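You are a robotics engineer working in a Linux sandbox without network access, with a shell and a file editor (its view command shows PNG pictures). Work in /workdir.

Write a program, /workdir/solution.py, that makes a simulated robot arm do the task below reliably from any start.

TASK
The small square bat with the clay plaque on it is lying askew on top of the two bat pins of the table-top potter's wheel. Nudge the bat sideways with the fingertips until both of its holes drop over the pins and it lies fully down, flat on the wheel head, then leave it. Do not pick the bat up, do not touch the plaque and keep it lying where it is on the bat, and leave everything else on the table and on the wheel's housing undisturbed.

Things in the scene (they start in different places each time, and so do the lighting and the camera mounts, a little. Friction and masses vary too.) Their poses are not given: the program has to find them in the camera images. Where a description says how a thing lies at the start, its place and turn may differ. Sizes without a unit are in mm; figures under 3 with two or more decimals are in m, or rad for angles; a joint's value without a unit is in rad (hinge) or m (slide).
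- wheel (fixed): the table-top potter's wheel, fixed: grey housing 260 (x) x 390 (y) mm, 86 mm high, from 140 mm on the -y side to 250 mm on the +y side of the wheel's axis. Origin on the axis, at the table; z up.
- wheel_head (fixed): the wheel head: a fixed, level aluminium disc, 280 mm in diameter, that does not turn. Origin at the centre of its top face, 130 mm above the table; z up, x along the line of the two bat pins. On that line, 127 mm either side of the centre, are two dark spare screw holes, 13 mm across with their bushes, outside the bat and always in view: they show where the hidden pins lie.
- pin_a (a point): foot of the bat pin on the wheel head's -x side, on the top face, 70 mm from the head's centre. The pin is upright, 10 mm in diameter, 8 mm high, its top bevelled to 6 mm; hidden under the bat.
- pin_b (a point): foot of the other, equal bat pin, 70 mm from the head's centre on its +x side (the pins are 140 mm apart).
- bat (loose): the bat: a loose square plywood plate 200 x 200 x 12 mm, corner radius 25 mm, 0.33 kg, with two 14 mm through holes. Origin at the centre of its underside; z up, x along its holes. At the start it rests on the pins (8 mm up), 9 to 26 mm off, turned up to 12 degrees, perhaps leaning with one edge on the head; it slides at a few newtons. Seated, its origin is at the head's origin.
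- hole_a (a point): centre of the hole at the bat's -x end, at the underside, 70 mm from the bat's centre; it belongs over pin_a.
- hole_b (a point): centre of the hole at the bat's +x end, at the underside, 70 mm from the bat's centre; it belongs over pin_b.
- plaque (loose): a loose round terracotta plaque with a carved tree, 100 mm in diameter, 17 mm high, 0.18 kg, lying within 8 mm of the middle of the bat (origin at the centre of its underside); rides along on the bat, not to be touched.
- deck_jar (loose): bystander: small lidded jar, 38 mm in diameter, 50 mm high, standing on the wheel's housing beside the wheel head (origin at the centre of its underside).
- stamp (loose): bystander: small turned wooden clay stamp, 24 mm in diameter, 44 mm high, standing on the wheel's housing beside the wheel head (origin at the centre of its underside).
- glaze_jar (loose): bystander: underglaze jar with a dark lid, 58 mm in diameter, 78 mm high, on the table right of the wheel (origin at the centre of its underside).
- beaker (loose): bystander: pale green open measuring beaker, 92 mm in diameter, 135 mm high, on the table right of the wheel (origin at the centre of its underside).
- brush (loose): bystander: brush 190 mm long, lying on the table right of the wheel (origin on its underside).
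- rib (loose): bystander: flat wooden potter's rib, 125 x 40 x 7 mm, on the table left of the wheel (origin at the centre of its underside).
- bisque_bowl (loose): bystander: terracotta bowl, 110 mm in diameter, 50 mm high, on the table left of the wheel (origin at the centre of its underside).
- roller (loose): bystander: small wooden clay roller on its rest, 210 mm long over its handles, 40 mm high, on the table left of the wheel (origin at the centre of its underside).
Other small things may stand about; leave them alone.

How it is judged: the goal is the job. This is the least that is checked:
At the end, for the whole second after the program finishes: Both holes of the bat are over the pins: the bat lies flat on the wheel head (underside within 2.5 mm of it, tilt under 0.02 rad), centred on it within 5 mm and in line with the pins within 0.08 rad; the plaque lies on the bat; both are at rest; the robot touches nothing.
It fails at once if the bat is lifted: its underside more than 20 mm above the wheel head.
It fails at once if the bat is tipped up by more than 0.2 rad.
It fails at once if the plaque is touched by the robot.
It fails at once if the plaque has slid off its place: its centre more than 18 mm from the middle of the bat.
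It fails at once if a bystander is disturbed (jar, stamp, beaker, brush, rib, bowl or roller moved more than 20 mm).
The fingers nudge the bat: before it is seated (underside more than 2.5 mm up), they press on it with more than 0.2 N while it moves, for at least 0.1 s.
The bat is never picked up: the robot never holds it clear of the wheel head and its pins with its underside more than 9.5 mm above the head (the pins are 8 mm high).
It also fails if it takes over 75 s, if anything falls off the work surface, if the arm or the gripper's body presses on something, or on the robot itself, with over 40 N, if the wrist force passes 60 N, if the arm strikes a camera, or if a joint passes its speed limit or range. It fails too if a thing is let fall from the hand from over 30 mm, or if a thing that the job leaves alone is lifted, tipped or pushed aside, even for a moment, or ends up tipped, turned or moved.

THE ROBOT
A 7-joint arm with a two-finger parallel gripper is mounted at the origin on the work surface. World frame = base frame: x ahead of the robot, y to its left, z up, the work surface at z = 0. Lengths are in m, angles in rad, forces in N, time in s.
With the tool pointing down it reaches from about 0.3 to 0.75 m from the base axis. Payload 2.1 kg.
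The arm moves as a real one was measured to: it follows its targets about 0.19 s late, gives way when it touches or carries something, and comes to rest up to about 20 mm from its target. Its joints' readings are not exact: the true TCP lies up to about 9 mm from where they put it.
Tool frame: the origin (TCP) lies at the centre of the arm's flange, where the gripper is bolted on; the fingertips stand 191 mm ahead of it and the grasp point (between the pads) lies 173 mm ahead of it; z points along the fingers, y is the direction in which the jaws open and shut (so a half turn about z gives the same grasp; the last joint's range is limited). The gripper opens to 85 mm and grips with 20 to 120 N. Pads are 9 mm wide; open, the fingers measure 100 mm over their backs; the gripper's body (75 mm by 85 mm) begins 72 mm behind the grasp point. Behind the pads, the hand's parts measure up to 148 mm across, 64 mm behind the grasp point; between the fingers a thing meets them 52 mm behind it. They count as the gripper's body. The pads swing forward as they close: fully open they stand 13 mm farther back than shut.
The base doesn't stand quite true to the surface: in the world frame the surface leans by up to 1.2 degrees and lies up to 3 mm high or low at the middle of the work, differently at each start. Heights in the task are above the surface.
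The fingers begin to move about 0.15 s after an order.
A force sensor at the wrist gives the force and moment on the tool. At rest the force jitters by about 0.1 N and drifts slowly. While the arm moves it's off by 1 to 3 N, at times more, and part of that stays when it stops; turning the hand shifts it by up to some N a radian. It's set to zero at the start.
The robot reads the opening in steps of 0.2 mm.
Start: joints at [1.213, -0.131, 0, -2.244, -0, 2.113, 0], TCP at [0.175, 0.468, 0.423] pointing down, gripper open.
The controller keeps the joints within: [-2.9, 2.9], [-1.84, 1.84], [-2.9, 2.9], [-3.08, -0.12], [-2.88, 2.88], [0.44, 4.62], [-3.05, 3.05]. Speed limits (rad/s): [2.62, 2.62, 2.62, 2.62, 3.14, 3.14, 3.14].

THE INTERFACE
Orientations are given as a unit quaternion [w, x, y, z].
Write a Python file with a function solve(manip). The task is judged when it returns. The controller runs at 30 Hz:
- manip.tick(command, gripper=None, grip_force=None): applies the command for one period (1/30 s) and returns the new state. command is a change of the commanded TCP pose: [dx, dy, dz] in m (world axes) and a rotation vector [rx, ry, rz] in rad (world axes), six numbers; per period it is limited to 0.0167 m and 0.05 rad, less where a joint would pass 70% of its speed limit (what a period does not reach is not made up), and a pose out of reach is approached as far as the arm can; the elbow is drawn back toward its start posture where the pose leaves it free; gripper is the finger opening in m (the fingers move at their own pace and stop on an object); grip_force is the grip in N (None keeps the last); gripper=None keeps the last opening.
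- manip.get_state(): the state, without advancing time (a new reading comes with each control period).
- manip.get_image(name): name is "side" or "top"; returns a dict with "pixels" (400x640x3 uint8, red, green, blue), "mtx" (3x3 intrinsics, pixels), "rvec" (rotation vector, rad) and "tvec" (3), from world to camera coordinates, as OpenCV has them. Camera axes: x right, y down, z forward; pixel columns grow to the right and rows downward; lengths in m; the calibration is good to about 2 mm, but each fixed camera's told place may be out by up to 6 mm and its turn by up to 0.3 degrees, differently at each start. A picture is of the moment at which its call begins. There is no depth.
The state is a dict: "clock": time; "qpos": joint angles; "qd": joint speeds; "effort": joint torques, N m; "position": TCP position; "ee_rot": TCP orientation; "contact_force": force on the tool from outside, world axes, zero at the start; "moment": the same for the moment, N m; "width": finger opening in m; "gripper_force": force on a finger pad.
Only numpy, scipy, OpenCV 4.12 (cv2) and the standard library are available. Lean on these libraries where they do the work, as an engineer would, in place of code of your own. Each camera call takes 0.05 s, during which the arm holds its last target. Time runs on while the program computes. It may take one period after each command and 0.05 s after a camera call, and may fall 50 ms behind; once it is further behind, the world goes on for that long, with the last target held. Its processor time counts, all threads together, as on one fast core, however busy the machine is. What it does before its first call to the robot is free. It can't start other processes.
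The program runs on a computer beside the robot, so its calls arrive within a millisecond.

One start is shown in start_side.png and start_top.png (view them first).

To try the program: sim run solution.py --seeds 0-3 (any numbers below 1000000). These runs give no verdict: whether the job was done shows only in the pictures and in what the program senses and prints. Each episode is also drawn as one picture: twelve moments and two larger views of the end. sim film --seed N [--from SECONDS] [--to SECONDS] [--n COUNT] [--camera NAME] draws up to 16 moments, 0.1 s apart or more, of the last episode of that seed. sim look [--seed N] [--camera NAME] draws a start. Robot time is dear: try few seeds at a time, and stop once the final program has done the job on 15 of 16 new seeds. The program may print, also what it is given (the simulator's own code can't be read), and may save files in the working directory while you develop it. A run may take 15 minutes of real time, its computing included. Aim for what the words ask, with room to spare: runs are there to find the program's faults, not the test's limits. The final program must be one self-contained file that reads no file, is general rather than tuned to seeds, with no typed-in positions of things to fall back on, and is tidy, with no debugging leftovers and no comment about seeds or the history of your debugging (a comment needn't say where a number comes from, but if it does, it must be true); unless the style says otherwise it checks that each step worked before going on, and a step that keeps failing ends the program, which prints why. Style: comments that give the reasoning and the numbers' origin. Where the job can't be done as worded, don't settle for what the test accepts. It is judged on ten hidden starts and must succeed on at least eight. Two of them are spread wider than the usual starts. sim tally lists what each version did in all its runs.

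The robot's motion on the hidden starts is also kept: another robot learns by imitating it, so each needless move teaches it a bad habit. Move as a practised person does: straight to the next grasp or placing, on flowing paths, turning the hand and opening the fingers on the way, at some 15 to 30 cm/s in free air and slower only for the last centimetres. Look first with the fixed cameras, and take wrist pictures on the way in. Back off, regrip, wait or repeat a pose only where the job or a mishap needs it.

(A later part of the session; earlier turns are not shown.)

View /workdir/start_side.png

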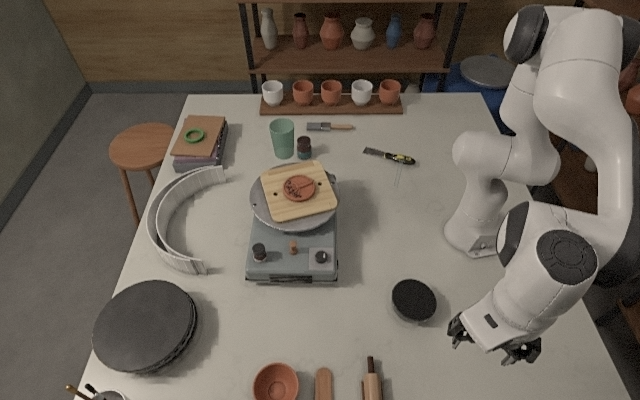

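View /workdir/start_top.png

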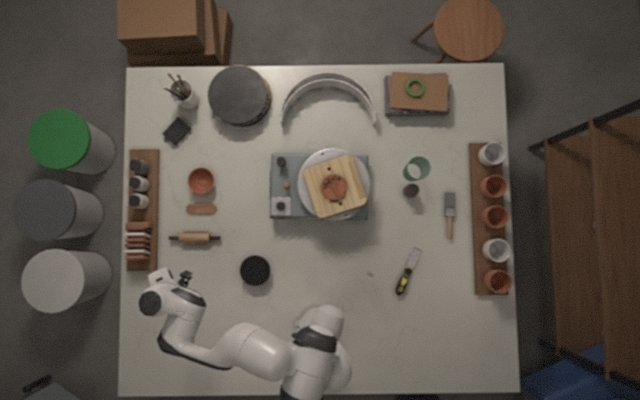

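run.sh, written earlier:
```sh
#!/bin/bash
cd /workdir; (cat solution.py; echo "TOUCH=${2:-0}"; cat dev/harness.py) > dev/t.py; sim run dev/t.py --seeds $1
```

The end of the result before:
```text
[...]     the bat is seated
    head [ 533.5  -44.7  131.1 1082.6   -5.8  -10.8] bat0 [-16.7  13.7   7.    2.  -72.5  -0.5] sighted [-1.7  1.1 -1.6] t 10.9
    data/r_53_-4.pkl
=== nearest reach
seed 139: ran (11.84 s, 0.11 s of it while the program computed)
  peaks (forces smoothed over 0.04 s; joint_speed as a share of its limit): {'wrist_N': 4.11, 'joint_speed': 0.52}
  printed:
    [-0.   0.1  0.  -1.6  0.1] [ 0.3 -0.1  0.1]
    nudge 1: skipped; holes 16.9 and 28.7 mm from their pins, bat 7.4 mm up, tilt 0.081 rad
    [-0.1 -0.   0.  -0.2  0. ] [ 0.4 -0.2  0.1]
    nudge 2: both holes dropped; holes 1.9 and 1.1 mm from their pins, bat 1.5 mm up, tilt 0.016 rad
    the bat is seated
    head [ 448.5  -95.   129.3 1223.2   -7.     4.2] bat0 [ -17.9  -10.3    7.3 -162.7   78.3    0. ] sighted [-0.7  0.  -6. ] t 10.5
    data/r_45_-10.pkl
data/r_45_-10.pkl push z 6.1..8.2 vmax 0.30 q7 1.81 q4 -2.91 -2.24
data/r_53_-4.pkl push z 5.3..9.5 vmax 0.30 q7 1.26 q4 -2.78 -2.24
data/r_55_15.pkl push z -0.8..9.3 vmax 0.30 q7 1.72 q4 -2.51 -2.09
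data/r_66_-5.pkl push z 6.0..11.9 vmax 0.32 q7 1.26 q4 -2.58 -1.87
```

```bash
cd /workdir; python3 - <<'E'
s=open('solution.py').read()
def rep(a,b):
    global s
    assert a in s,a
    s=s.replace(a,b)
rep('''            hidden |= np.any(np.linalg.norm(uv[:, None] - self.project(balls), axis=2) < size + 2, 1)
''','''            distance = np.linalg.norm(uv[:, None] - self.project(balls), axis=2)
            hidden |= np.any(distance < size + 2, axis=1)
''')
rep('''        error = np.r_[tip - state["position"] - tool.apply(TIP), (rotation * tool.inv()).as_rotvec()]
''','''        error = np.r_[tip - state["position"] - tool.apply(TIP),
                      (rotation * tool.inv()).as_rotvec()]
''')
open('solution.py','w').write(s)
E
sed -n 1,60p solution.py; grep -n -i -e seed -e debug -e pickle -e 'open(' solution.py; sim run solution.py --seeds 2000-2007
```

```text
"""Seat a potter's bat on its two pins by nudging its edge with the open fingertips.

1. Both fixed cameras are fitted at once to the bat's outline and to the head's rim and screw
   holes. That gives the bat's pose on the head, free of the cameras' own placing errors.
2. The two fingertips are put where the friction that resists the wanted slide acts between
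   them. Pushed like that, the bat follows the hand as if it were fixed to it.
3. The push is steered by the cameras. If one hole drops first, the same push goes on to swing
   the bat round that pin. Another nudge is made only if the bat is then seen not to be down.

Units are m, rad, N and s. A pose is (x, y, z, yaw, tilt_x, tilt_y) in the parent's frame. The
head's parent is the world; the bat and the hand are described in the head's frame.
"""
import cv2
import numpy as np
from scipy.optimize import least_squares
from scipy.spatial.transform import Rotation

cv2.setNumThreads(1)

# Sizes from the task description.
HEAD_Z, HEAD_R, SCREW_X = 0.130, 0.140, 0.127
PIN_X, PIN_H = 0.070, 0.008
BAT_HALF, BAT_T, BAT_CORNER = 0.100, 0.012, 0.025
TIP = np.array([0, 0, 0.191 - 0.013])   # between the open fingertips, in the tool frame
SPAN = (0.085 + 0.100) / 2              # from the middle of one open finger to the other's
TIP_R = 0.005                           # half a 9 mm finger, rounded up

PUSH_Z = BAT_T / 2  # as far above the head as below the top of an edge that lies on it
TRAVEL_Z = 0.070    # some 30 mm over the plaque on a bat that stands on the pins
STAND_OFF = 0.020   # gap to the bat while coming down; sideways the fingertips may be 10 mm out
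MAX_NUDGES = 6      # one or two are normally enough
LAST_START = 58.0   # a nudge begun later might not end within the 75 s

UP = np.array([0.0, 0, 1])
PINS = np.array([[-PIN_X, 0], [PIN_X, 0]])
SCREWS = np.array([[-SCREW_X, 0, 0], [SCREW_X, 0, 0]])
ANGLES = np.arange(72) * np.pi / 36
CIRCLE = np.c_[np.cos(ANGLES), np.sin(ANGLES), 0 * ANGLES]

# Points on the straight parts of the bat's four top edges (blur falsifies the corners).
EDGE_ID = np.repeat(np.arange(4), 13)
EDGE_OUT = CIRCLE[::18][EDGE_ID]
EDGE_TOP = (BAT_HALF * EDGE_OUT + BAT_T * UP
            + np.tile(np.linspace(-0.066, 0.066, 13), 4)[:, None] * np.cross(UP, EDGE_OUT))
# The bat with its corners cut off, for what it hides.
BAT_HULL = np.array([[sx * x * BAT_HALF, sy * y * BAT_HALF, z] for x, y in ((1, 0.85), (0.85, 1))
                     for sx in (-1, 1) for sy in (-1, 1) for z in (0, BAT_T)])

# Rim of the dark cap on top of the wrist, in the tool frame with the last joint at zero. Its
# shape was fitted to pictures, and its place trimmed to agree with touches of the fingertips.
CAP = np.c_[0.0018 + 0.0333 * np.cos(ANGLES), 0.0025 + 0.0337 * np.sin(ANGLES),
            -0.1812 + 0.0079 * np.cos(ANGLES) + 0.0009 * np.cos(2 * ANGLES)][::2]


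class Failure(Exception):
    """The job cannot be carried on; the message says why."""


# ---------------------------------------------------------------- geometry

seed 2000: ran (9.79 s, 0.16 s of it while the program computed)
  peaks (forces smoothed over 0.04 s; joint_speed as a share of its limit): {'wrist_N': 1.84, 'joint_speed': 0.25}
  printed:
    nudge 1: both holes dropped; holes 2.2 and 2.2 mm from their pins, bat 1.5 mm up, tilt 0.006 rad
    the bat is seated
seed 2001: ran (7.32 s, 0.19 s of it while the program computed)
  peaks (forces smoothed over 0.04 s; joint_speed as a share of its limit): {'wrist_N': 1.82, 'joint_speed': 0.35}
  printed:
    nudge 1: both holes dropped; holes 1.8 and 1.8 mm from their pins, bat 1.2 mm up, tilt 0.011 rad
    the bat is seated
seed 2002: ran (9.08 s, 0.25 s of it while the program computed)
  peaks (forces smoothed over 0.04 s; joint_speed as a share of its limit): {'wrist_N': 3.92, 'joint_speed': 0.15}
  printed:
    nudge 1: both holes dropped; holes 3.0 and 1.9 mm from their pins, bat 0.2 mm up, tilt 0.011 rad
    the bat is seated
seed 2003: ran (8.77 s, 0.17 s of it while the program computed)
  peaks (forces smoothed over 0.04 s; joint_speed as a share of its limit): {'wrist_N': 2.79, 'joint_speed': 0.28}
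  printed:
    nudge 1: both holes dropped; holes 1.7 and 2.0 mm from their pins, bat 0.6 mm up, tilt 0.004 rad
    the bat is seated
seed 2004: ran (9.33 s, 0.23 s of it while the program computed)
  peaks (forces smoothed over 0.04 s; joint_speed as a share of its limit): {'wrist_N': 2.18, 'joint_speed': 0.26}
  printed:
    nudge 1: both holes dropped; holes 2.0 and 2.0 mm from their pins, bat 0.3 mm up, tilt 0.007 rad
    the bat is seated
seed 2005: ran (9.02 s, 0.18 s of it while the program computed)
  peaks (forces smoothed over 0.04 s; joint_speed as a share of its limit): {'wrist_N': 1.74, 'joint_speed': 0.29}
  printed:
    nudge 1: both holes dropped; holes 1.7 and 1.2 mm from their pins, bat 0.7 mm up, tilt 0.006 rad
    the bat is seated
seed 2006: ran (9.18 s, 0.18 s of it while the program computed)
  peaks (forces smoothed over 0.04 s; joint_speed as a share of its limit): {'wrist_N': 3.0, 'joint_speed': 0.26}
  printed:
    nudge 1: both holes dropped; holes 1.2 and 2.3 mm from their pins, bat 0.8 mm up, tilt 0.007 rad
    the bat is seated
seed 2007: ran (9.82 s, 0.22 s of it while the program computed)
  peaks (forces smoothed over 0.04 s; joint_speed as a share of its limit): {'wrist_N': 1.7, 'joint_speed': 0.18}
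  printed:
    nudge 1: both holes dropped; holes 1.9 and 0.4 mm from their pins, bat 0.3 mm up, tilt 0.014 rad
    the bat is seated
seed 2000 drawn, picture: /workdir/pics/film_39_2000.png
seed 2001 drawn, picture: /workdir/pics/film_39_2001.png
seed 2002 drawn, picture: /workdir/pics/film_39_2002.png
seed 2003 drawn, picture: /workdir/pics/film_39_2003.png
seed 2004 drawn, picture: /workdir/pics/film_39_2004.png
seed 2005 drawn, picture: /workdir/pics/film_39_2005.png
seed 2006 drawn, picture: /workdir/pics/film_39_2006.png
seed 2007 drawn, picture: /workdir/pics/film_39_2007.png
8 run
```

```bash
cd /workdir; sim run solution.py --seeds 2008-2015 | grep -v drawn; sim tally solution.py
python3 - <<'E'
import cv2,glob,numpy as np
T=[];D=[]
for s in range(2000,2016):
    im=cv2.imread(sorted(glob.glob(f'pics/film_*_{s}.png'))[-1]);end=im[675:1050,600:1200];start=im[0:225,0:300]
    c=cv2.resize(im[675+80:675+330,600+150:600+420],(486,450),interpolation=cv2.INTER_CUBIC);cv2.putText(c,str(s),(4,20),0,.7,(0,255,0),2);T.append(c)
cv2.imwrite('/tmp/z.png',cv2.vconcat([cv2.hconcat(T[i:i+4]) for i in range(0,16,4)]))
E
```

View /tmp/z.png

```text
seed 2008: ran (7.8 s, 0.17 s of it while the program computed)
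  peaks (forces smoothed over 0.04 s; joint_speed as a share of its limit): {'wrist_N': 1.86, 'joint_speed': 0.43}
  printed:
    nudge 1: both holes dropped; holes 2.2 and 2.2 mm from their pins, bat 1.1 mm up, tilt 0.012 rad
    the bat is seated
seed 2009: ran (9.85 s, 0.15 s of it while the program computed)
  peaks (forces smoothed over 0.04 s; joint_speed as a share of its limit): {'wrist_N': 2.29, 'joint_speed': 0.28}
  printed:
    nudge 1: both holes dropped; holes 1.4 and 0.3 mm from their pins, bat 0.2 mm up, tilt 0.003 rad
    the bat is seated
seed 2010: ran (8.99 s, 0.23 s of it while the program computed)
  peaks (forces smoothed over 0.04 s; joint_speed as a share of its limit): {'wrist_N': 1.85, 'joint_speed': 0.33}
  printed:
    nudge 1: both holes dropped; holes 1.6 and 2.1 mm from their pins, bat 1.2 mm up, tilt 0.014 rad
    the bat is seated
seed 2011: ran (7.42 s, 0.18 s of it while the program computed)
  peaks (forces smoothed over 0.04 s; joint_speed as a share of its limit): {'wrist_N': 2.24, 'joint_speed': 0.2}
  printed:
    nudge 1: both holes dropped; holes 0.4 and 0.5 mm from their pins, bat 1.2 mm up, tilt 0.016 rad
    the bat is seated
seed 2012: ran (9.48 s, 0.15 s of it while the program computed)
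  peaks (forces smoothed over 0.04 s; joint_speed as a share of its limit): {'wrist_N': 2.0, 'joint_speed': 0.27}
  printed:
    nudge 1: both holes dropped; holes 1.1 and 2.0 mm from their pins, bat 0.1 mm up, tilt 0.014 rad
    the bat is seated
seed 2013: ran (18.81 s, 0.21 s of it while the program computed)
  peaks (forces smoothed over 0.04 s; joint_speed as a share of its limit): {'wrist_N': 2.02, 'joint_speed': 0.35}
  printed:
    nudge 1: both holes dropped; holes 1.3 and 0.9 mm from their pins, bat 3.5 mm up, tilt 0.033 rad
    nudge 2: both holes dropped; holes 1.3 and 0.6 mm from their pins, bat 2.8 mm up, tilt 0.031 rad
    nudge 3: both holes dropped; holes 1.4 and 0.7 mm from their pins, bat 2.9 mm up, tilt 0.031 rad
    nudge 4: both holes dropped; holes 1.2 and 0.7 mm from their pins, bat 2.8 mm up, tilt 0.031 rad
    nudge 5: both holes dropped; holes 1.2 and 0.8 mm from their pins, bat 2.6 mm up, tilt 0.029 rad
    the bat is seated
seed 2014: ran (9.95 s, 0.15 s of it while the program computed)
  peaks (forces smoothed over 0.04 s; joint_speed as a share of its limit): {'wrist_N': 1.92, 'joint_speed': 0.31}
  printed:
    nudge 1: both holes dropped; holes 2.4 and 2.7 mm from their pins, bat 0.5 mm up, tilt 0.017 rad
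    the bat is seated
seed 2015: ran (9.46 s, 0.09 s of it while the program computed)
  peaks (forces smoothed over 0.04 s; joint_speed as a share of its limit): {'wrist_N': 1.74, 'joint_speed': 0.17}
  printed:
    nudge 1: both holes dropped; holes 0.7 and 0.8 mm from their pins, bat 0.9 mm up, tilt 0.002 rad
    the bat is seated
8 run
version 1, dev/cap.py: 8 runs, on seeds 0-7; peak wrist force 0 N, highest fall 0 mm, largest shift of a thing to be left alone 0 mm
version 2, dev/e1.py: 1 runs, on seeds 2; peak wrist force 13 N, highest fall 0 mm, largest shift of a thing to be left alone 0 mm
version 3, dev/e2.py: 1 runs, on seeds 0; peak wrist force 65 N, highest fall 0 mm, largest shift of a thing to be left alone 0 mm
version 4, dev/t.py: 3 runs, on seeds 0-2; peak wrist force 10 N, highest fall 1 mm, largest shift of a thing to be left alone 0 mm
version 5, dev/t.py: 4 runs, on seeds 1-4; peak wrist force 17 N, highest fall 1 mm, largest shift of a thing to be left alone 0 mm
version 6, dev/t.py: 6 runs, on seeds 2-7; peak wrist force 6 N, highest fall 1 mm, largest shift of a thing to be left alone 0 mm
version 7, dev/t.py: 4 runs, on seeds 107,114,120,123; peak wrist force 3 N, highest fall 1 mm, largest shift of a thing to be left alone 0 mm
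version 8, dev/t.py: 1 runs, on seeds 4; peak wrist force 16 N, highest fall 1 mm, largest shift of a thing to be left alone 0 mm
version 9, dev/t.py: 1 runs, on seeds 5; peak wrist force 2 N, highest fall 1 mm, largest shift of a thing to be left alone 0 mm
version 10, dev/t.py: 1 runs, on seeds 3; peak wrist force 7 N, highest fall 1 mm, largest shift of a thing to be left alone 0 mm
version 11, dev/t.py: 1 runs, on seeds 139; peak wrist force 4 N, highest fall 1 mm, largest shift of a thing to be left alone 0 mm
version 12, solution.py as it stands: 16 runs, on seeds 2000-2015; peak wrist force 4 N, highest fall 2 mm, largest shift of a thing to be left alone 0 mm
```

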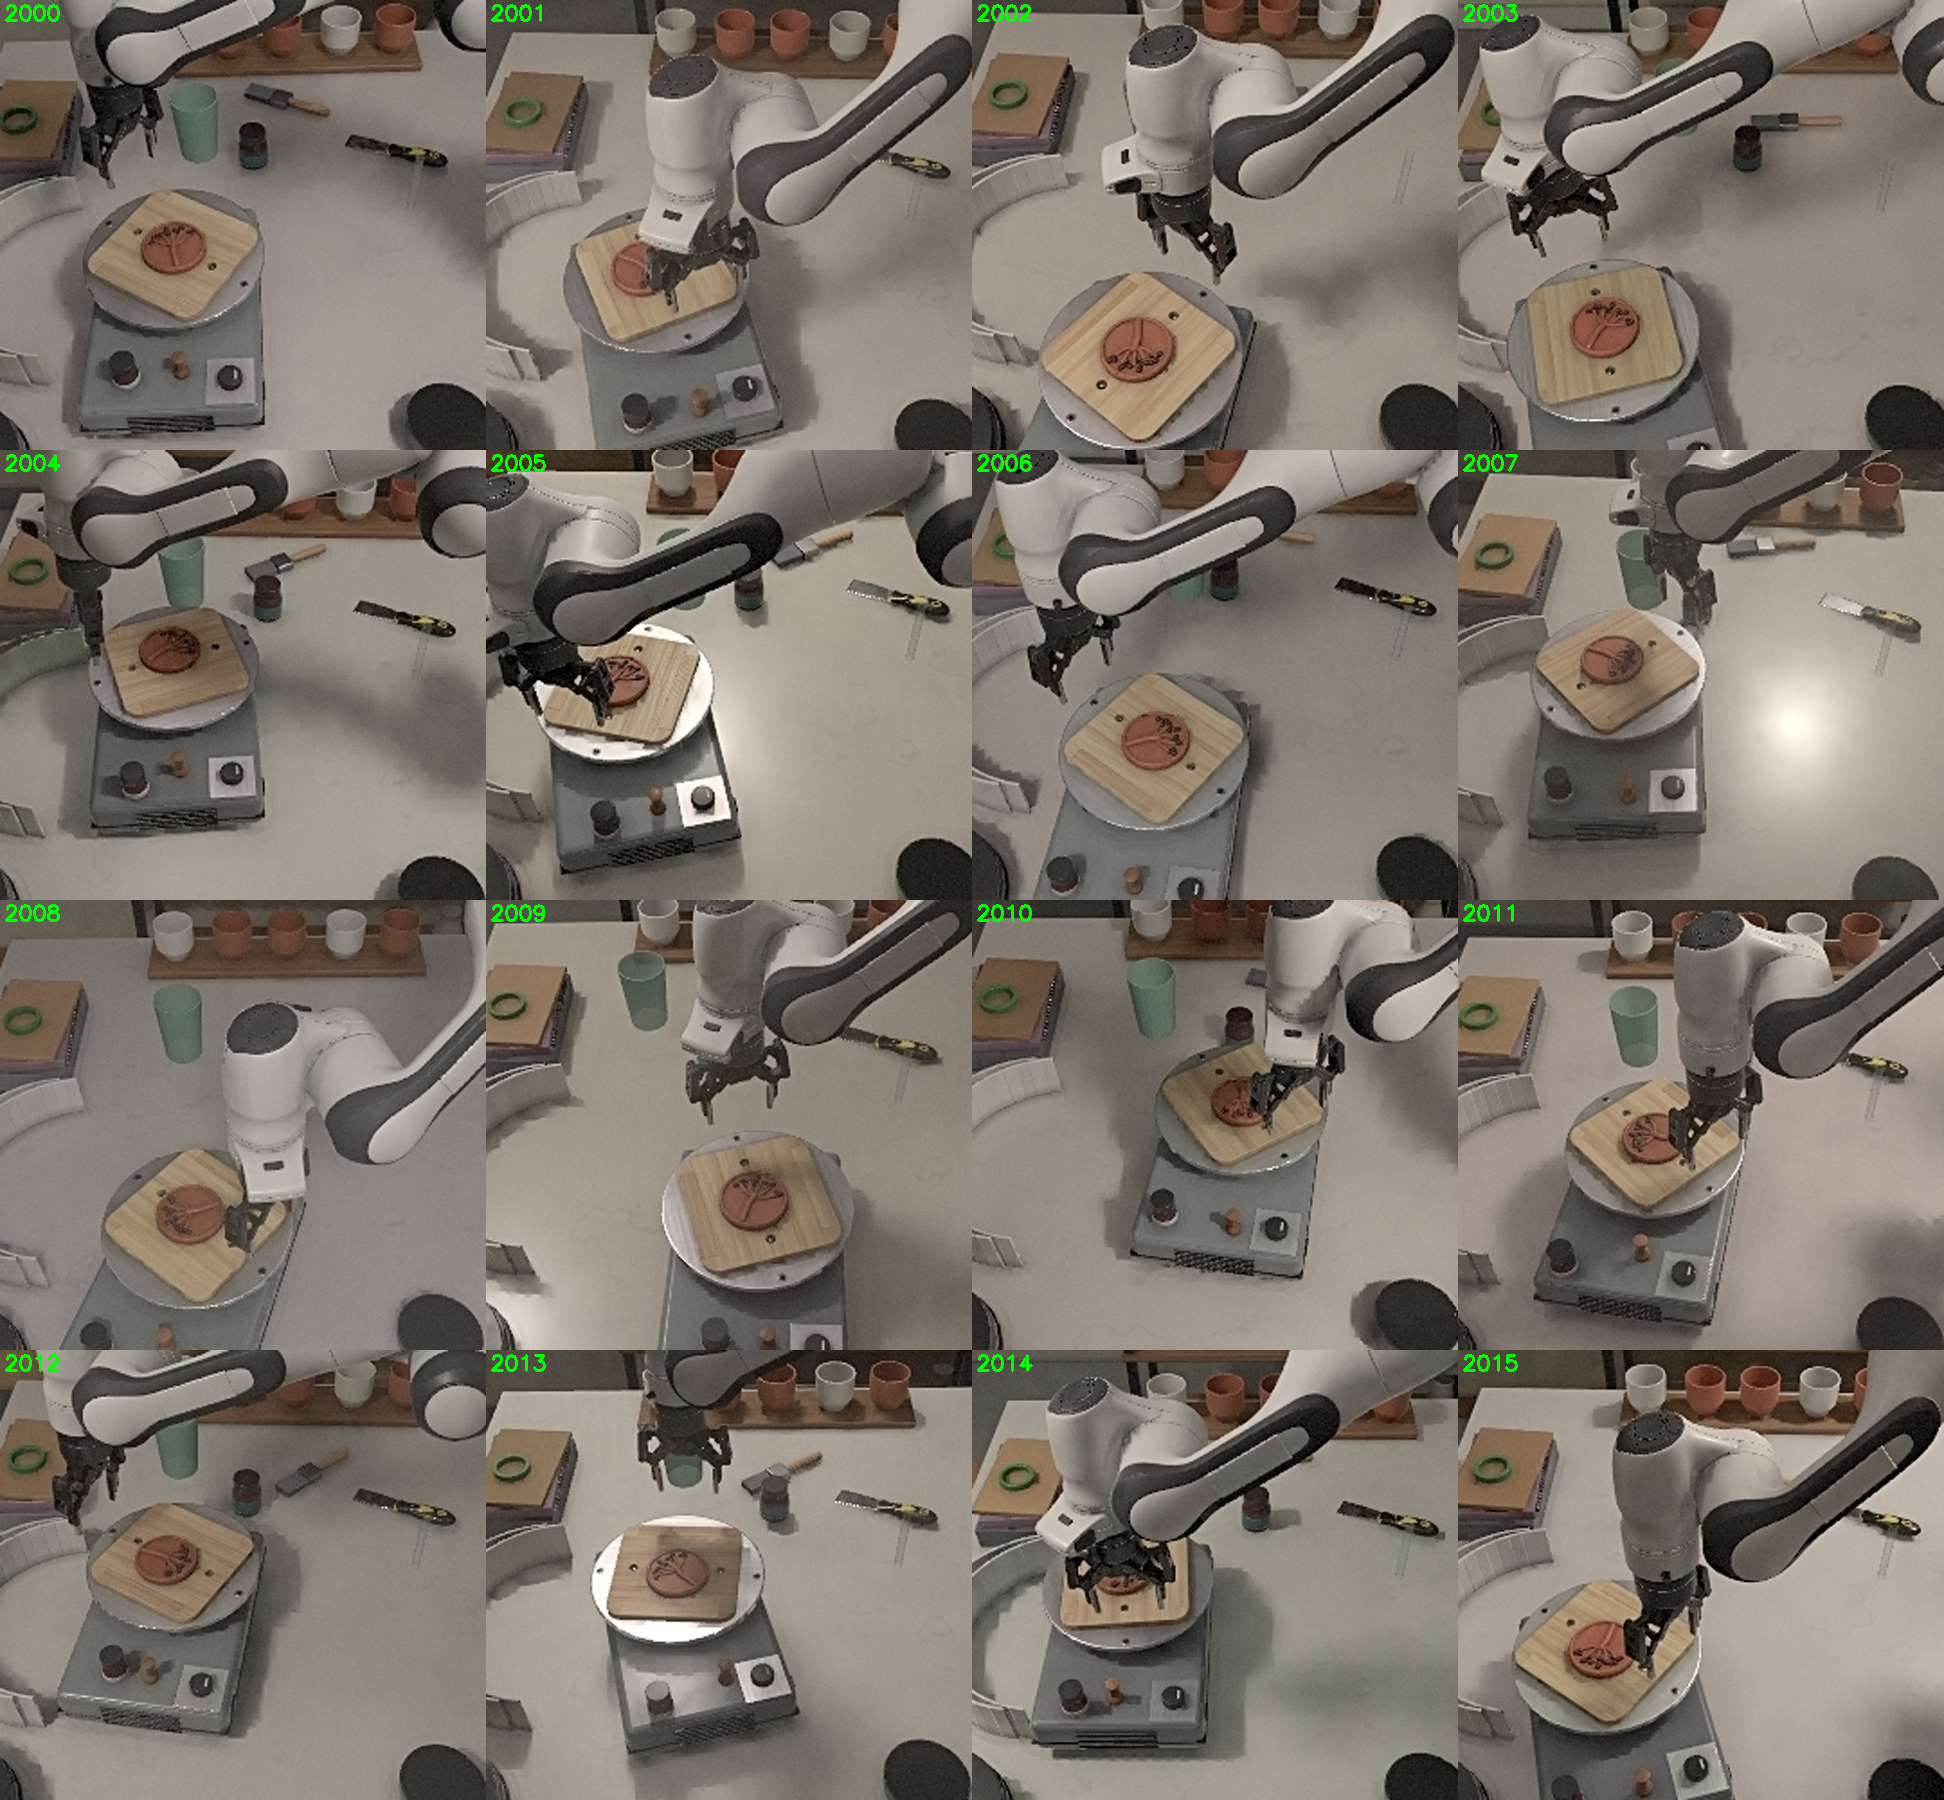

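```bash
cd /workdir; mkdir -p data/old; mv data/r_* data/old/; dev/run.sh 2013 0; f=$(ls data/r_*); python3 dev/show.py $f; python3 dev/replay.py
python3 - <<E
s=open('dev/tilt.py').read().replace("data/r_60_1.pkl","$f")
s=s.replace("for tr in [d['TR'][i] for i in (0,6,8,10)]:","W=[i for i,t in enumerate(d['TR']) if t[5]=='withdraw'][0]\nfor tr in [(0,d['bat0'],0,0,0,0,0,4)]+[d['TR'][i] for i in (0,W-2,W)]:").replace("d['TR'][10]","d['TR'][W]").replace("cam.rgb*1.4","cam.rgb").replace("EDGE_ID==3","EDGE_ID==NEAR").replace("tiles=[]","tiles=[];NEAR=np.argmax(CIRCLE[::18]@turn(sc.head[3]).T@[0,1,0])")
exec(s.replace('/tmp/z.png','/tmp/z2.png'))
E
```

View /tmp/z2.png

```text
seed 2013: ran (18.98 s, 0.15 s of it while the program computed)
  peaks (forces smoothed over 0.04 s; joint_speed as a share of its limit): {'wrist_N': 1.86, 'joint_speed': 0.35}
  printed:
    nudge 1: both holes dropped; holes 1.4 and 1.1 mm from their pins, bat 3.3 mm up, tilt 0.033 rad
    nudge 2: both holes dropped; holes 1.5 and 1.2 mm from their pins, bat 3.0 mm up, tilt 0.032 rad
    nudge 3: both holes dropped; holes 1.7 and 1.4 mm from their pins, bat 2.7 mm up, tilt 0.031 rad
    nudge 4: both holes dropped; holes 1.4 and 1.2 mm from their pins, bat 3.0 mm up, tilt 0.032 rad
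    nudge 5: both holes dropped; holes 1.5 and 1.3 mm from their pins, bat 2.8 mm up, tilt 0.030 rad
    the bat is seated
    head [ 590.8  -73.   126.8 3087.    -4.4   11. ] bat0 [ 16.9  -3.4   7.7 -15.4  85.1   0. ] sighted [-0.5  0.2 -4.5] t 17.7
    data/r_59_-7.pkl
seed 2013 drawn, picture: /workdir/pics/film_48_2013.png
1 run
4.02 push holes [17.1 -2.1 17.1 -4.4] h [8.5 8.2] tx  72 hand [  141.2   -24.2     7.7 -3158.6] err [ 1.6  1.3 -2.1] gap [19.4 19.3] F [-0.9  2.4 -0.2] m0.16 b sw10 109ms
4.25 push holes [17.1 -2.1 17.1 -4.1] h [8.6 8.7] tx  62 hand [  132.3   -24.4    10.7 -3155.2] err [-0.2 -1.   2.8] gap [10.4 10.5] F [-0.7  2.5 -0.1] m0.16 b sw7 108ms
4.48 push holes [17.1 -2.1 17.1 -4.1] h [8.8 8.7] tx  61 hand [  124.2   -19.2     6.2 -3157.6] err [-1.3  2.2 -0.8] gap [2.3 2.2] F [-0.3  1.9  0.1] m0.17 a sw14 90ms
4.72 push holes [14.1 -2.  14.1 -4.9] h [8.3 7.9] tx  78 hand [  120.2   -19.6     5.  -3157.3] err [-0.2  0.1 -1.5] gap [1.1 1.6] F [-1.5  2.4 -0.4] m0.16 b sw21 109ms
4.95 push holes [10.5 -1.6 10.5 -3.3] h [10.8  8.6] tx  54 hand [  116.4   -18.2     5.7 -3155.1] err [ 0.9 -0.  -0.5] gap [1.1 1. ] F [-1.5  2.8 -0.7] m0.16 b sw12 109ms
5.18 push holes [ 2.6 -1.9  2.6 -1.4] h [7.3 5.2] tx -12 hand [  110.1   -15.4     5.7 -3145.9] err [-1.3  1.1 -0.5] gap [2.8 2.1] F [-1.3  2.6 -0.2] m0.13 b sw15 99ms
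5.42 push holes [-0.5 -1.3 -0.5 -0.5] h [3.5 3.4] tx -31 hand [  105.4   -14.4     6.2 -3143.1] err [-3.2  0.6  0.1] gap [1.2 0.5] F [-0.3  2.4  0.3] m0.15 b sw-6 100ms
6.55 with holes [-0.9 -1.  -0.9 -0.6] h [2.6 4. ] tx -32 hand [  116.7   -20.3    76.7 -3140.3] err [-0.6 -2.3  6.7] gap [12.6 12.4] F [-1.4  2.1  0.7] m0.28 a sw-3 107ms
9.18 push holes [-1.1 -1.  -1.2  0.1] h [2.  3.7] tx -30 hand [   12.6   124.5     7.8 -4706.6] err [-0.1  2.1 -1.4] gap [19.8 20. ] F [1.7 2.5 0.3] m0.44 a sw-8 99ms
10.28 with holes [-1.2 -1.  -1.2  0.1] h [2.2 3.8] tx -30 hand [    4.6   138.     78.7 -4707. ] err [-1.3  1.5  8.9] gap [33.4 33.5] F [2. 3. 2.] m0.41 a sw-7 103ms
11.62 push holes [-1.2 -1.1 -1.2  0. ] h [2.1 3.7] tx -33 hand [   11.3   124.      7.6 -4703.8] err [-1.1  1.3 -1.9] gap [19.5 19.4] F [2.4 2.9 0. ] m0.43 a sw-8 93ms
12.72 with holes [-1.4 -1.1 -1.4  0.2] h [1.7 3.7] tx -28 hand [    2.9   135.5    78.6 -4698.2] err [-1.8 -0.6  8.9] gap [31.1 30.6] F [1.9 3.2 1.6] m0.41 a sw-9 103ms
14.05 push holes [-1.1 -1.1 -1.1  0.1] h [2.1 3.7] tx -31 hand [   11.3   124.6     7.6 -4703.1] err [-1.   1.8 -1.8] gap [20.  19.9] F [ 2.4  2.8 -0. ] m0.43 a sw-9 91ms
15.15 with holes [-1.2 -0.8 -1.2  0. ] h [2.4 3.5] tx -31 hand [    3.2   137.1    78.6 -4702. ] err [-1.4  0.6  8.8] gap [32.6 32.2] F [1.5 3.7 1.6] m0.40 a sw-6 88ms
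16.48 push holes [-1.3 -0.8 -1.3  0.2] h [1.8 3.6] tx -28 hand [   11.    123.4     7.7 -4704.8] err [-1.3  0.6 -1.7] gap [18.6 18.6] F [2.5 3.4 0. ] m0.43 a sw-7 104ms
17.58 with holes [-1.3 -0.9 -1.3  0.2] h [2.3 3.2] tx -29 hand [    3.2   136.7    78.7 -4709.5] err [-1.2  1.3  8.9] gap [31.7 32.2] F [1.6 3.6 1.9] m0.41 a sw-8 103ms
data/r_59_-7.pkl [7.1 7.  7.  7.4] [ 590.8  -73.   126.8 3087.    -4.4   11. ] [ 16.9  -3.4   7.7 -15.4  85.1   0. ]
  start top [0.4 0.5 0.2 0.2]
  start side [-0.4 -0.  -0.2  2. ]
   [ 8.5  8.6  8.8  8.3 10.8  7.3  3.5  2.6  2.   2.2  2.1  1.7  2.1  2.4  1.8  2.3] 
   [8.2 8.7 8.7 7.9 8.6 5.2 3.4 4.  3.7 3.8 3.7 3.7 3.7 3.5 3.6 3.2] 
   [ -1.3  -0.3   2.8   7.8 -28.9  -6.9]
  end top [ 1.3  1.4  0.1 -0. ] [ 3  2 13 13]
  end side [ 0.6 -0.1  0.8  0.2] [13 13 13 12]
0 near grey [159. 163. 167. 148.  92.  83. 143. 211. 243. 246. 238. 228.] yellow [34. 33. 30. 27. 22. 17. 12.  7.  2.  1.  1.  1.]
4.0167 near grey [160. 160. 167. 160. 117.  74. 123. 185. 230. 244. 241. 231.] yellow [34. 33. 32. 28. 24. 19. 14.  9.  5.  1.  1.  1.]
5.1833 near grey [159. 161. 160. 165. 166. 136.  77.  71. 124. 212. 253. 256.] yellow [34. 34. 34. 33. 30. 26. 21. 15. 11.  8.  2. -0.]
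6.55 near grey [158. 160. 166. 154. 103.  63.  90. 174. 239. 257. 255. 255.] yellow [34. 33. 31. 27. 22. 18. 13. 10.  6.  0. -0.  0.]
```

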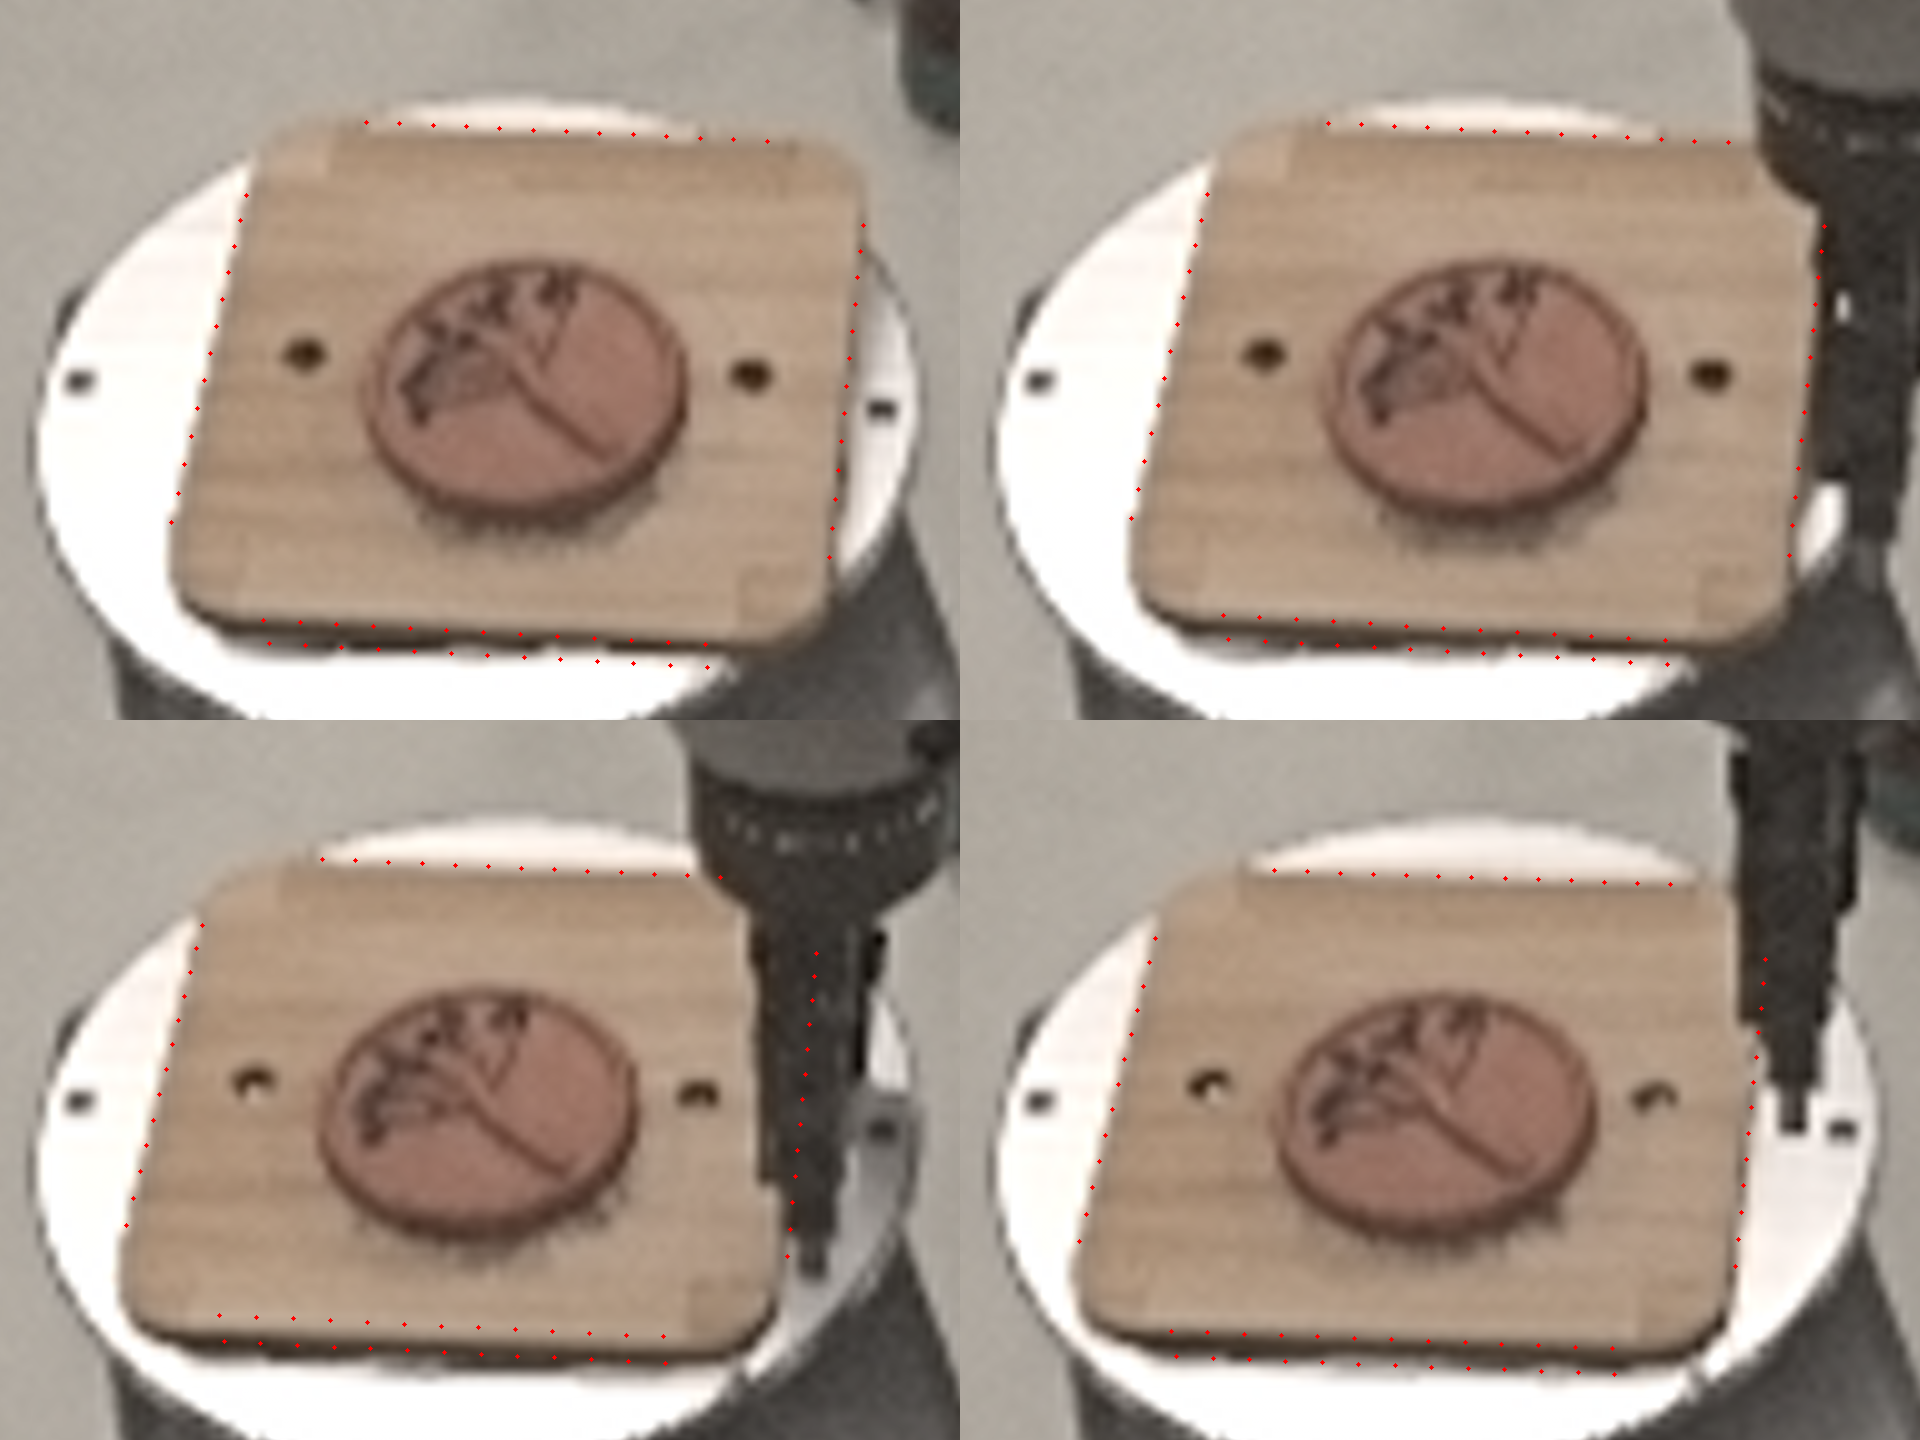

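```bash
cd /workdir; mv data/old/* data/; cp solution.py dev/solution_v12.py; python3 - <<'E'
s=open('solution.py').read()
def rep(a,b):
    global s
    assert a in s,a
    s=s.replace(a,b)
rep('''        ticks = np.arange(-reach - 2, reach + 2.01, 0.5)
''','''        # Colour is blurred more than brightness, and a side face draws its step out further.
        # Smoothing over the whole step finds its middle, not some ripple on it.
        blur = 2.0 if wood else 0.5   # pixels
        pad = round(5 * blur) + 1     # half pixels
        ticks = np.arange(-2 * reach - pad, 2 * reach + pad + 0.1) / 2
''')
rep("(9, 1), 2.0 if wood else 1.0)[:, 4:-4]","(2 * pad + 1, 1), 2 * blur)[:, pad:-pad]")
open('solution.py','w').write(s)
E
cat > dev/cmp.py <<'E'
import sys,pickle,glob,types;import numpy as np
np.set_printoptions(precision=1,suppress=True,linewidth=220)
class M:
    def __init__(s,I):s.I=I;s.k=-1
    def get_image(s,n):s.k+=1;return s.I[s.k][2]
src=open('solution.py').read()
for blur,w in((1.,1),(1.5,1),(2.,1),(2.5,1),(2.,.4)):
    S=types.ModuleType('s');exec(src.replace('blur = 2.0 if','blur = %s if'%blur).replace("sights.append((cam, model, uv, normal, good / 0.4))","sights.append((cam, model, uv, normal, good / 0.4*np.where((np.sum((EDGE_OUT @ turn(self.head[3] + self.bat[3]).T)*unit(cam.centre-self.bat_points(EDGE_TOP)),1)>0.2),%s,1)))"%w),S.__dict__);print('blur',blur,w)
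    for f in sorted(glob.glob('data/r_*')):
        d=pickle.load(open(f,'rb'));m=M(d['I']);sc=S.Scene(m);H=[]
        for t,b,h,F,r,tag,ct,k in d['TR']:
            if k>70:break
            m.k=k-3;sc.track(d['I'][k-2][1]);H.append(S.heights(sc.bat)*1e3)
        H=np.array(H);print('  ',f[7:-4],'end',sc.bat*1e3,'h',H[-1],'max h %.1f'%H.max(),'depth',sc.depth*10,k)
E
python3 dev/cmp.py
```

```text
blur 1.0 1
   45_-10 end [ 1.  -0.9  1.5  9.8 14.4 -7.5] h [1. 2.] max h 8.4 depth [6.5 5.8 7.  7. ] 30
   53_-4 end [ 0.  -1.7  0.5  3.1 -1.2 -6.3] h [0.1 0.9] max h 8.7 depth [7.5 6.3 7.  7. ] 32
   55_15 end [ 0.   2.4  1.6 -5.8  9.1 -3.8] h [1.3 1.9] max h 8.4 depth [7.  7.2 6.9 6.5] 62
   59_-7 end [ -1.3  -0.3   2.7   7.9 -28.1  -8.1] h [2.1 3.3] max h 10.7 depth [7.1 7.  7.  7.4] 38
   66_-5 end [ 1.3 -0.2  0.2 23.9 13.3  0.1] h [0.2 0.2] max h 8.2 depth [5.1 6.3 6.9 7. ] 48
blur 1.5 1
   45_-10 end [ 1.1 -0.9  1.5 11.1 13.8 -6.5] h [1.  1.9] max h 8.4 depth [6.4 5.9 7.  7. ] 30
   53_-4 end [ 0.1 -1.7  0.5  2.4 -1.6 -6.1] h [0.  0.9] max h 8.6 depth [7.5 6.2 7.  7. ] 32
   55_15 end [-0.   2.4  1.6 -5.7  9.5 -4.5] h [1.3 1.9] max h 8.3 depth [7.  7.1 6.9 6.5] 62
   59_-7 end [ -1.5  -0.1   0.8   9.6 -12.7 -12. ] h [-0.   1.6] max h 8.9 depth [6.9 7.  7.  6.7] 38
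   66_-5 end [ 1.2 -0.1  0.1 23.3 13.6  0.2] h [0.1 0.1] max h 8.2 depth [5.  6.3 6.9 7. ] 48
blur 2.0 1
   45_-10 end [ 1.1 -1.   1.5  8.5 12.7 -6.1] h [1.1 1.9] max h 8.4 depth [6.5 5.9 7.  7. ] 30
   53_-4 end [ 0.1 -1.7  0.4  2.2 -1.8 -5.9] h [0.  0.8] max h 8.6 depth [7.5 6.1 7.  7. ] 32
   55_15 end [-0.   2.5  1.5 -6.7 10.2 -4.7] h [1.1 1.8] max h 8.3 depth [7.  7.  6.9 6.6] 62
   59_-7 end [-1.5 -0.  -0.   9.3 -6.7 -6.9] h [-0.5  0.5] max h 8.5 depth [6.8 7.  7.  6.6] 38
   66_-5 end [ 1.2  0.   0.1 23.6 13.6 -0.5] h [0.  0.1] max h 8.2 depth [5.1 6.2 6.9 7. ] 48
blur 2.5 1
   45_-10 end [ 1.4 -1.1  1.6  9.6 13.  -5.6] h [1.2 2. ] max h 8.4 depth [6.5 6.  7.  7. ] 30
   53_-4 end [ 0.1 -1.7  0.5  1.7 -1.5 -5.1] h [0.1 0.8] max h 8.6 depth [7.5 6.  7.  7. ] 32
   55_15 end [ 0.   2.6  1.4 -5.9 10.6 -4.4] h [1.1 1.7] max h 8.4 depth [7.  7.  7.  6.6] 62
   59_-7 end [-1.4 -0.  -0.3  7.  -4.3 -1.2] h [-0.3 -0.2] max h 8.3 depth [6.7 7.  7.  6.5] 38
   66_-5 end [ 1.3  0.2  0.1 23.4 13.3 -1.5] h [-0.   0.2] max h 8.1 depth [5.2 6.  7.  7. ] 48
blur 2.0 0.4
   45_-10 end [ 1.1 -1.   1.5  8.5 12.7 -5.6] h [1.1 1.9] max h 8.4 depth [6.5 5.9 7.  7. ] 30
   53_-4 end [ 0.1 -1.7  0.6  2.5 -0.7 -8. ] h [0.1 1.2] max h 8.4 depth [7.5 6.1 7.  7. ] 32
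   55_15 end [-0.   2.5  1.5 -7.  10.  -7.6] h [0.9 2. ] max h 8.4 depth [7.  7.  6.9 6.6] 62
   59_-7 end [-1.5 -0.  -0.   9.2 -6.8 -6.4] h [-0.4  0.5] max h 8.5 depth [6.8 7.  7.  6.6] 38
   66_-5 end [ 1.3  0.   0.1 22.2 15.3 -0.9] h [0.1 0.2] max h 8.0 depth [5.1 6.2 6.9 7. ] 48
```

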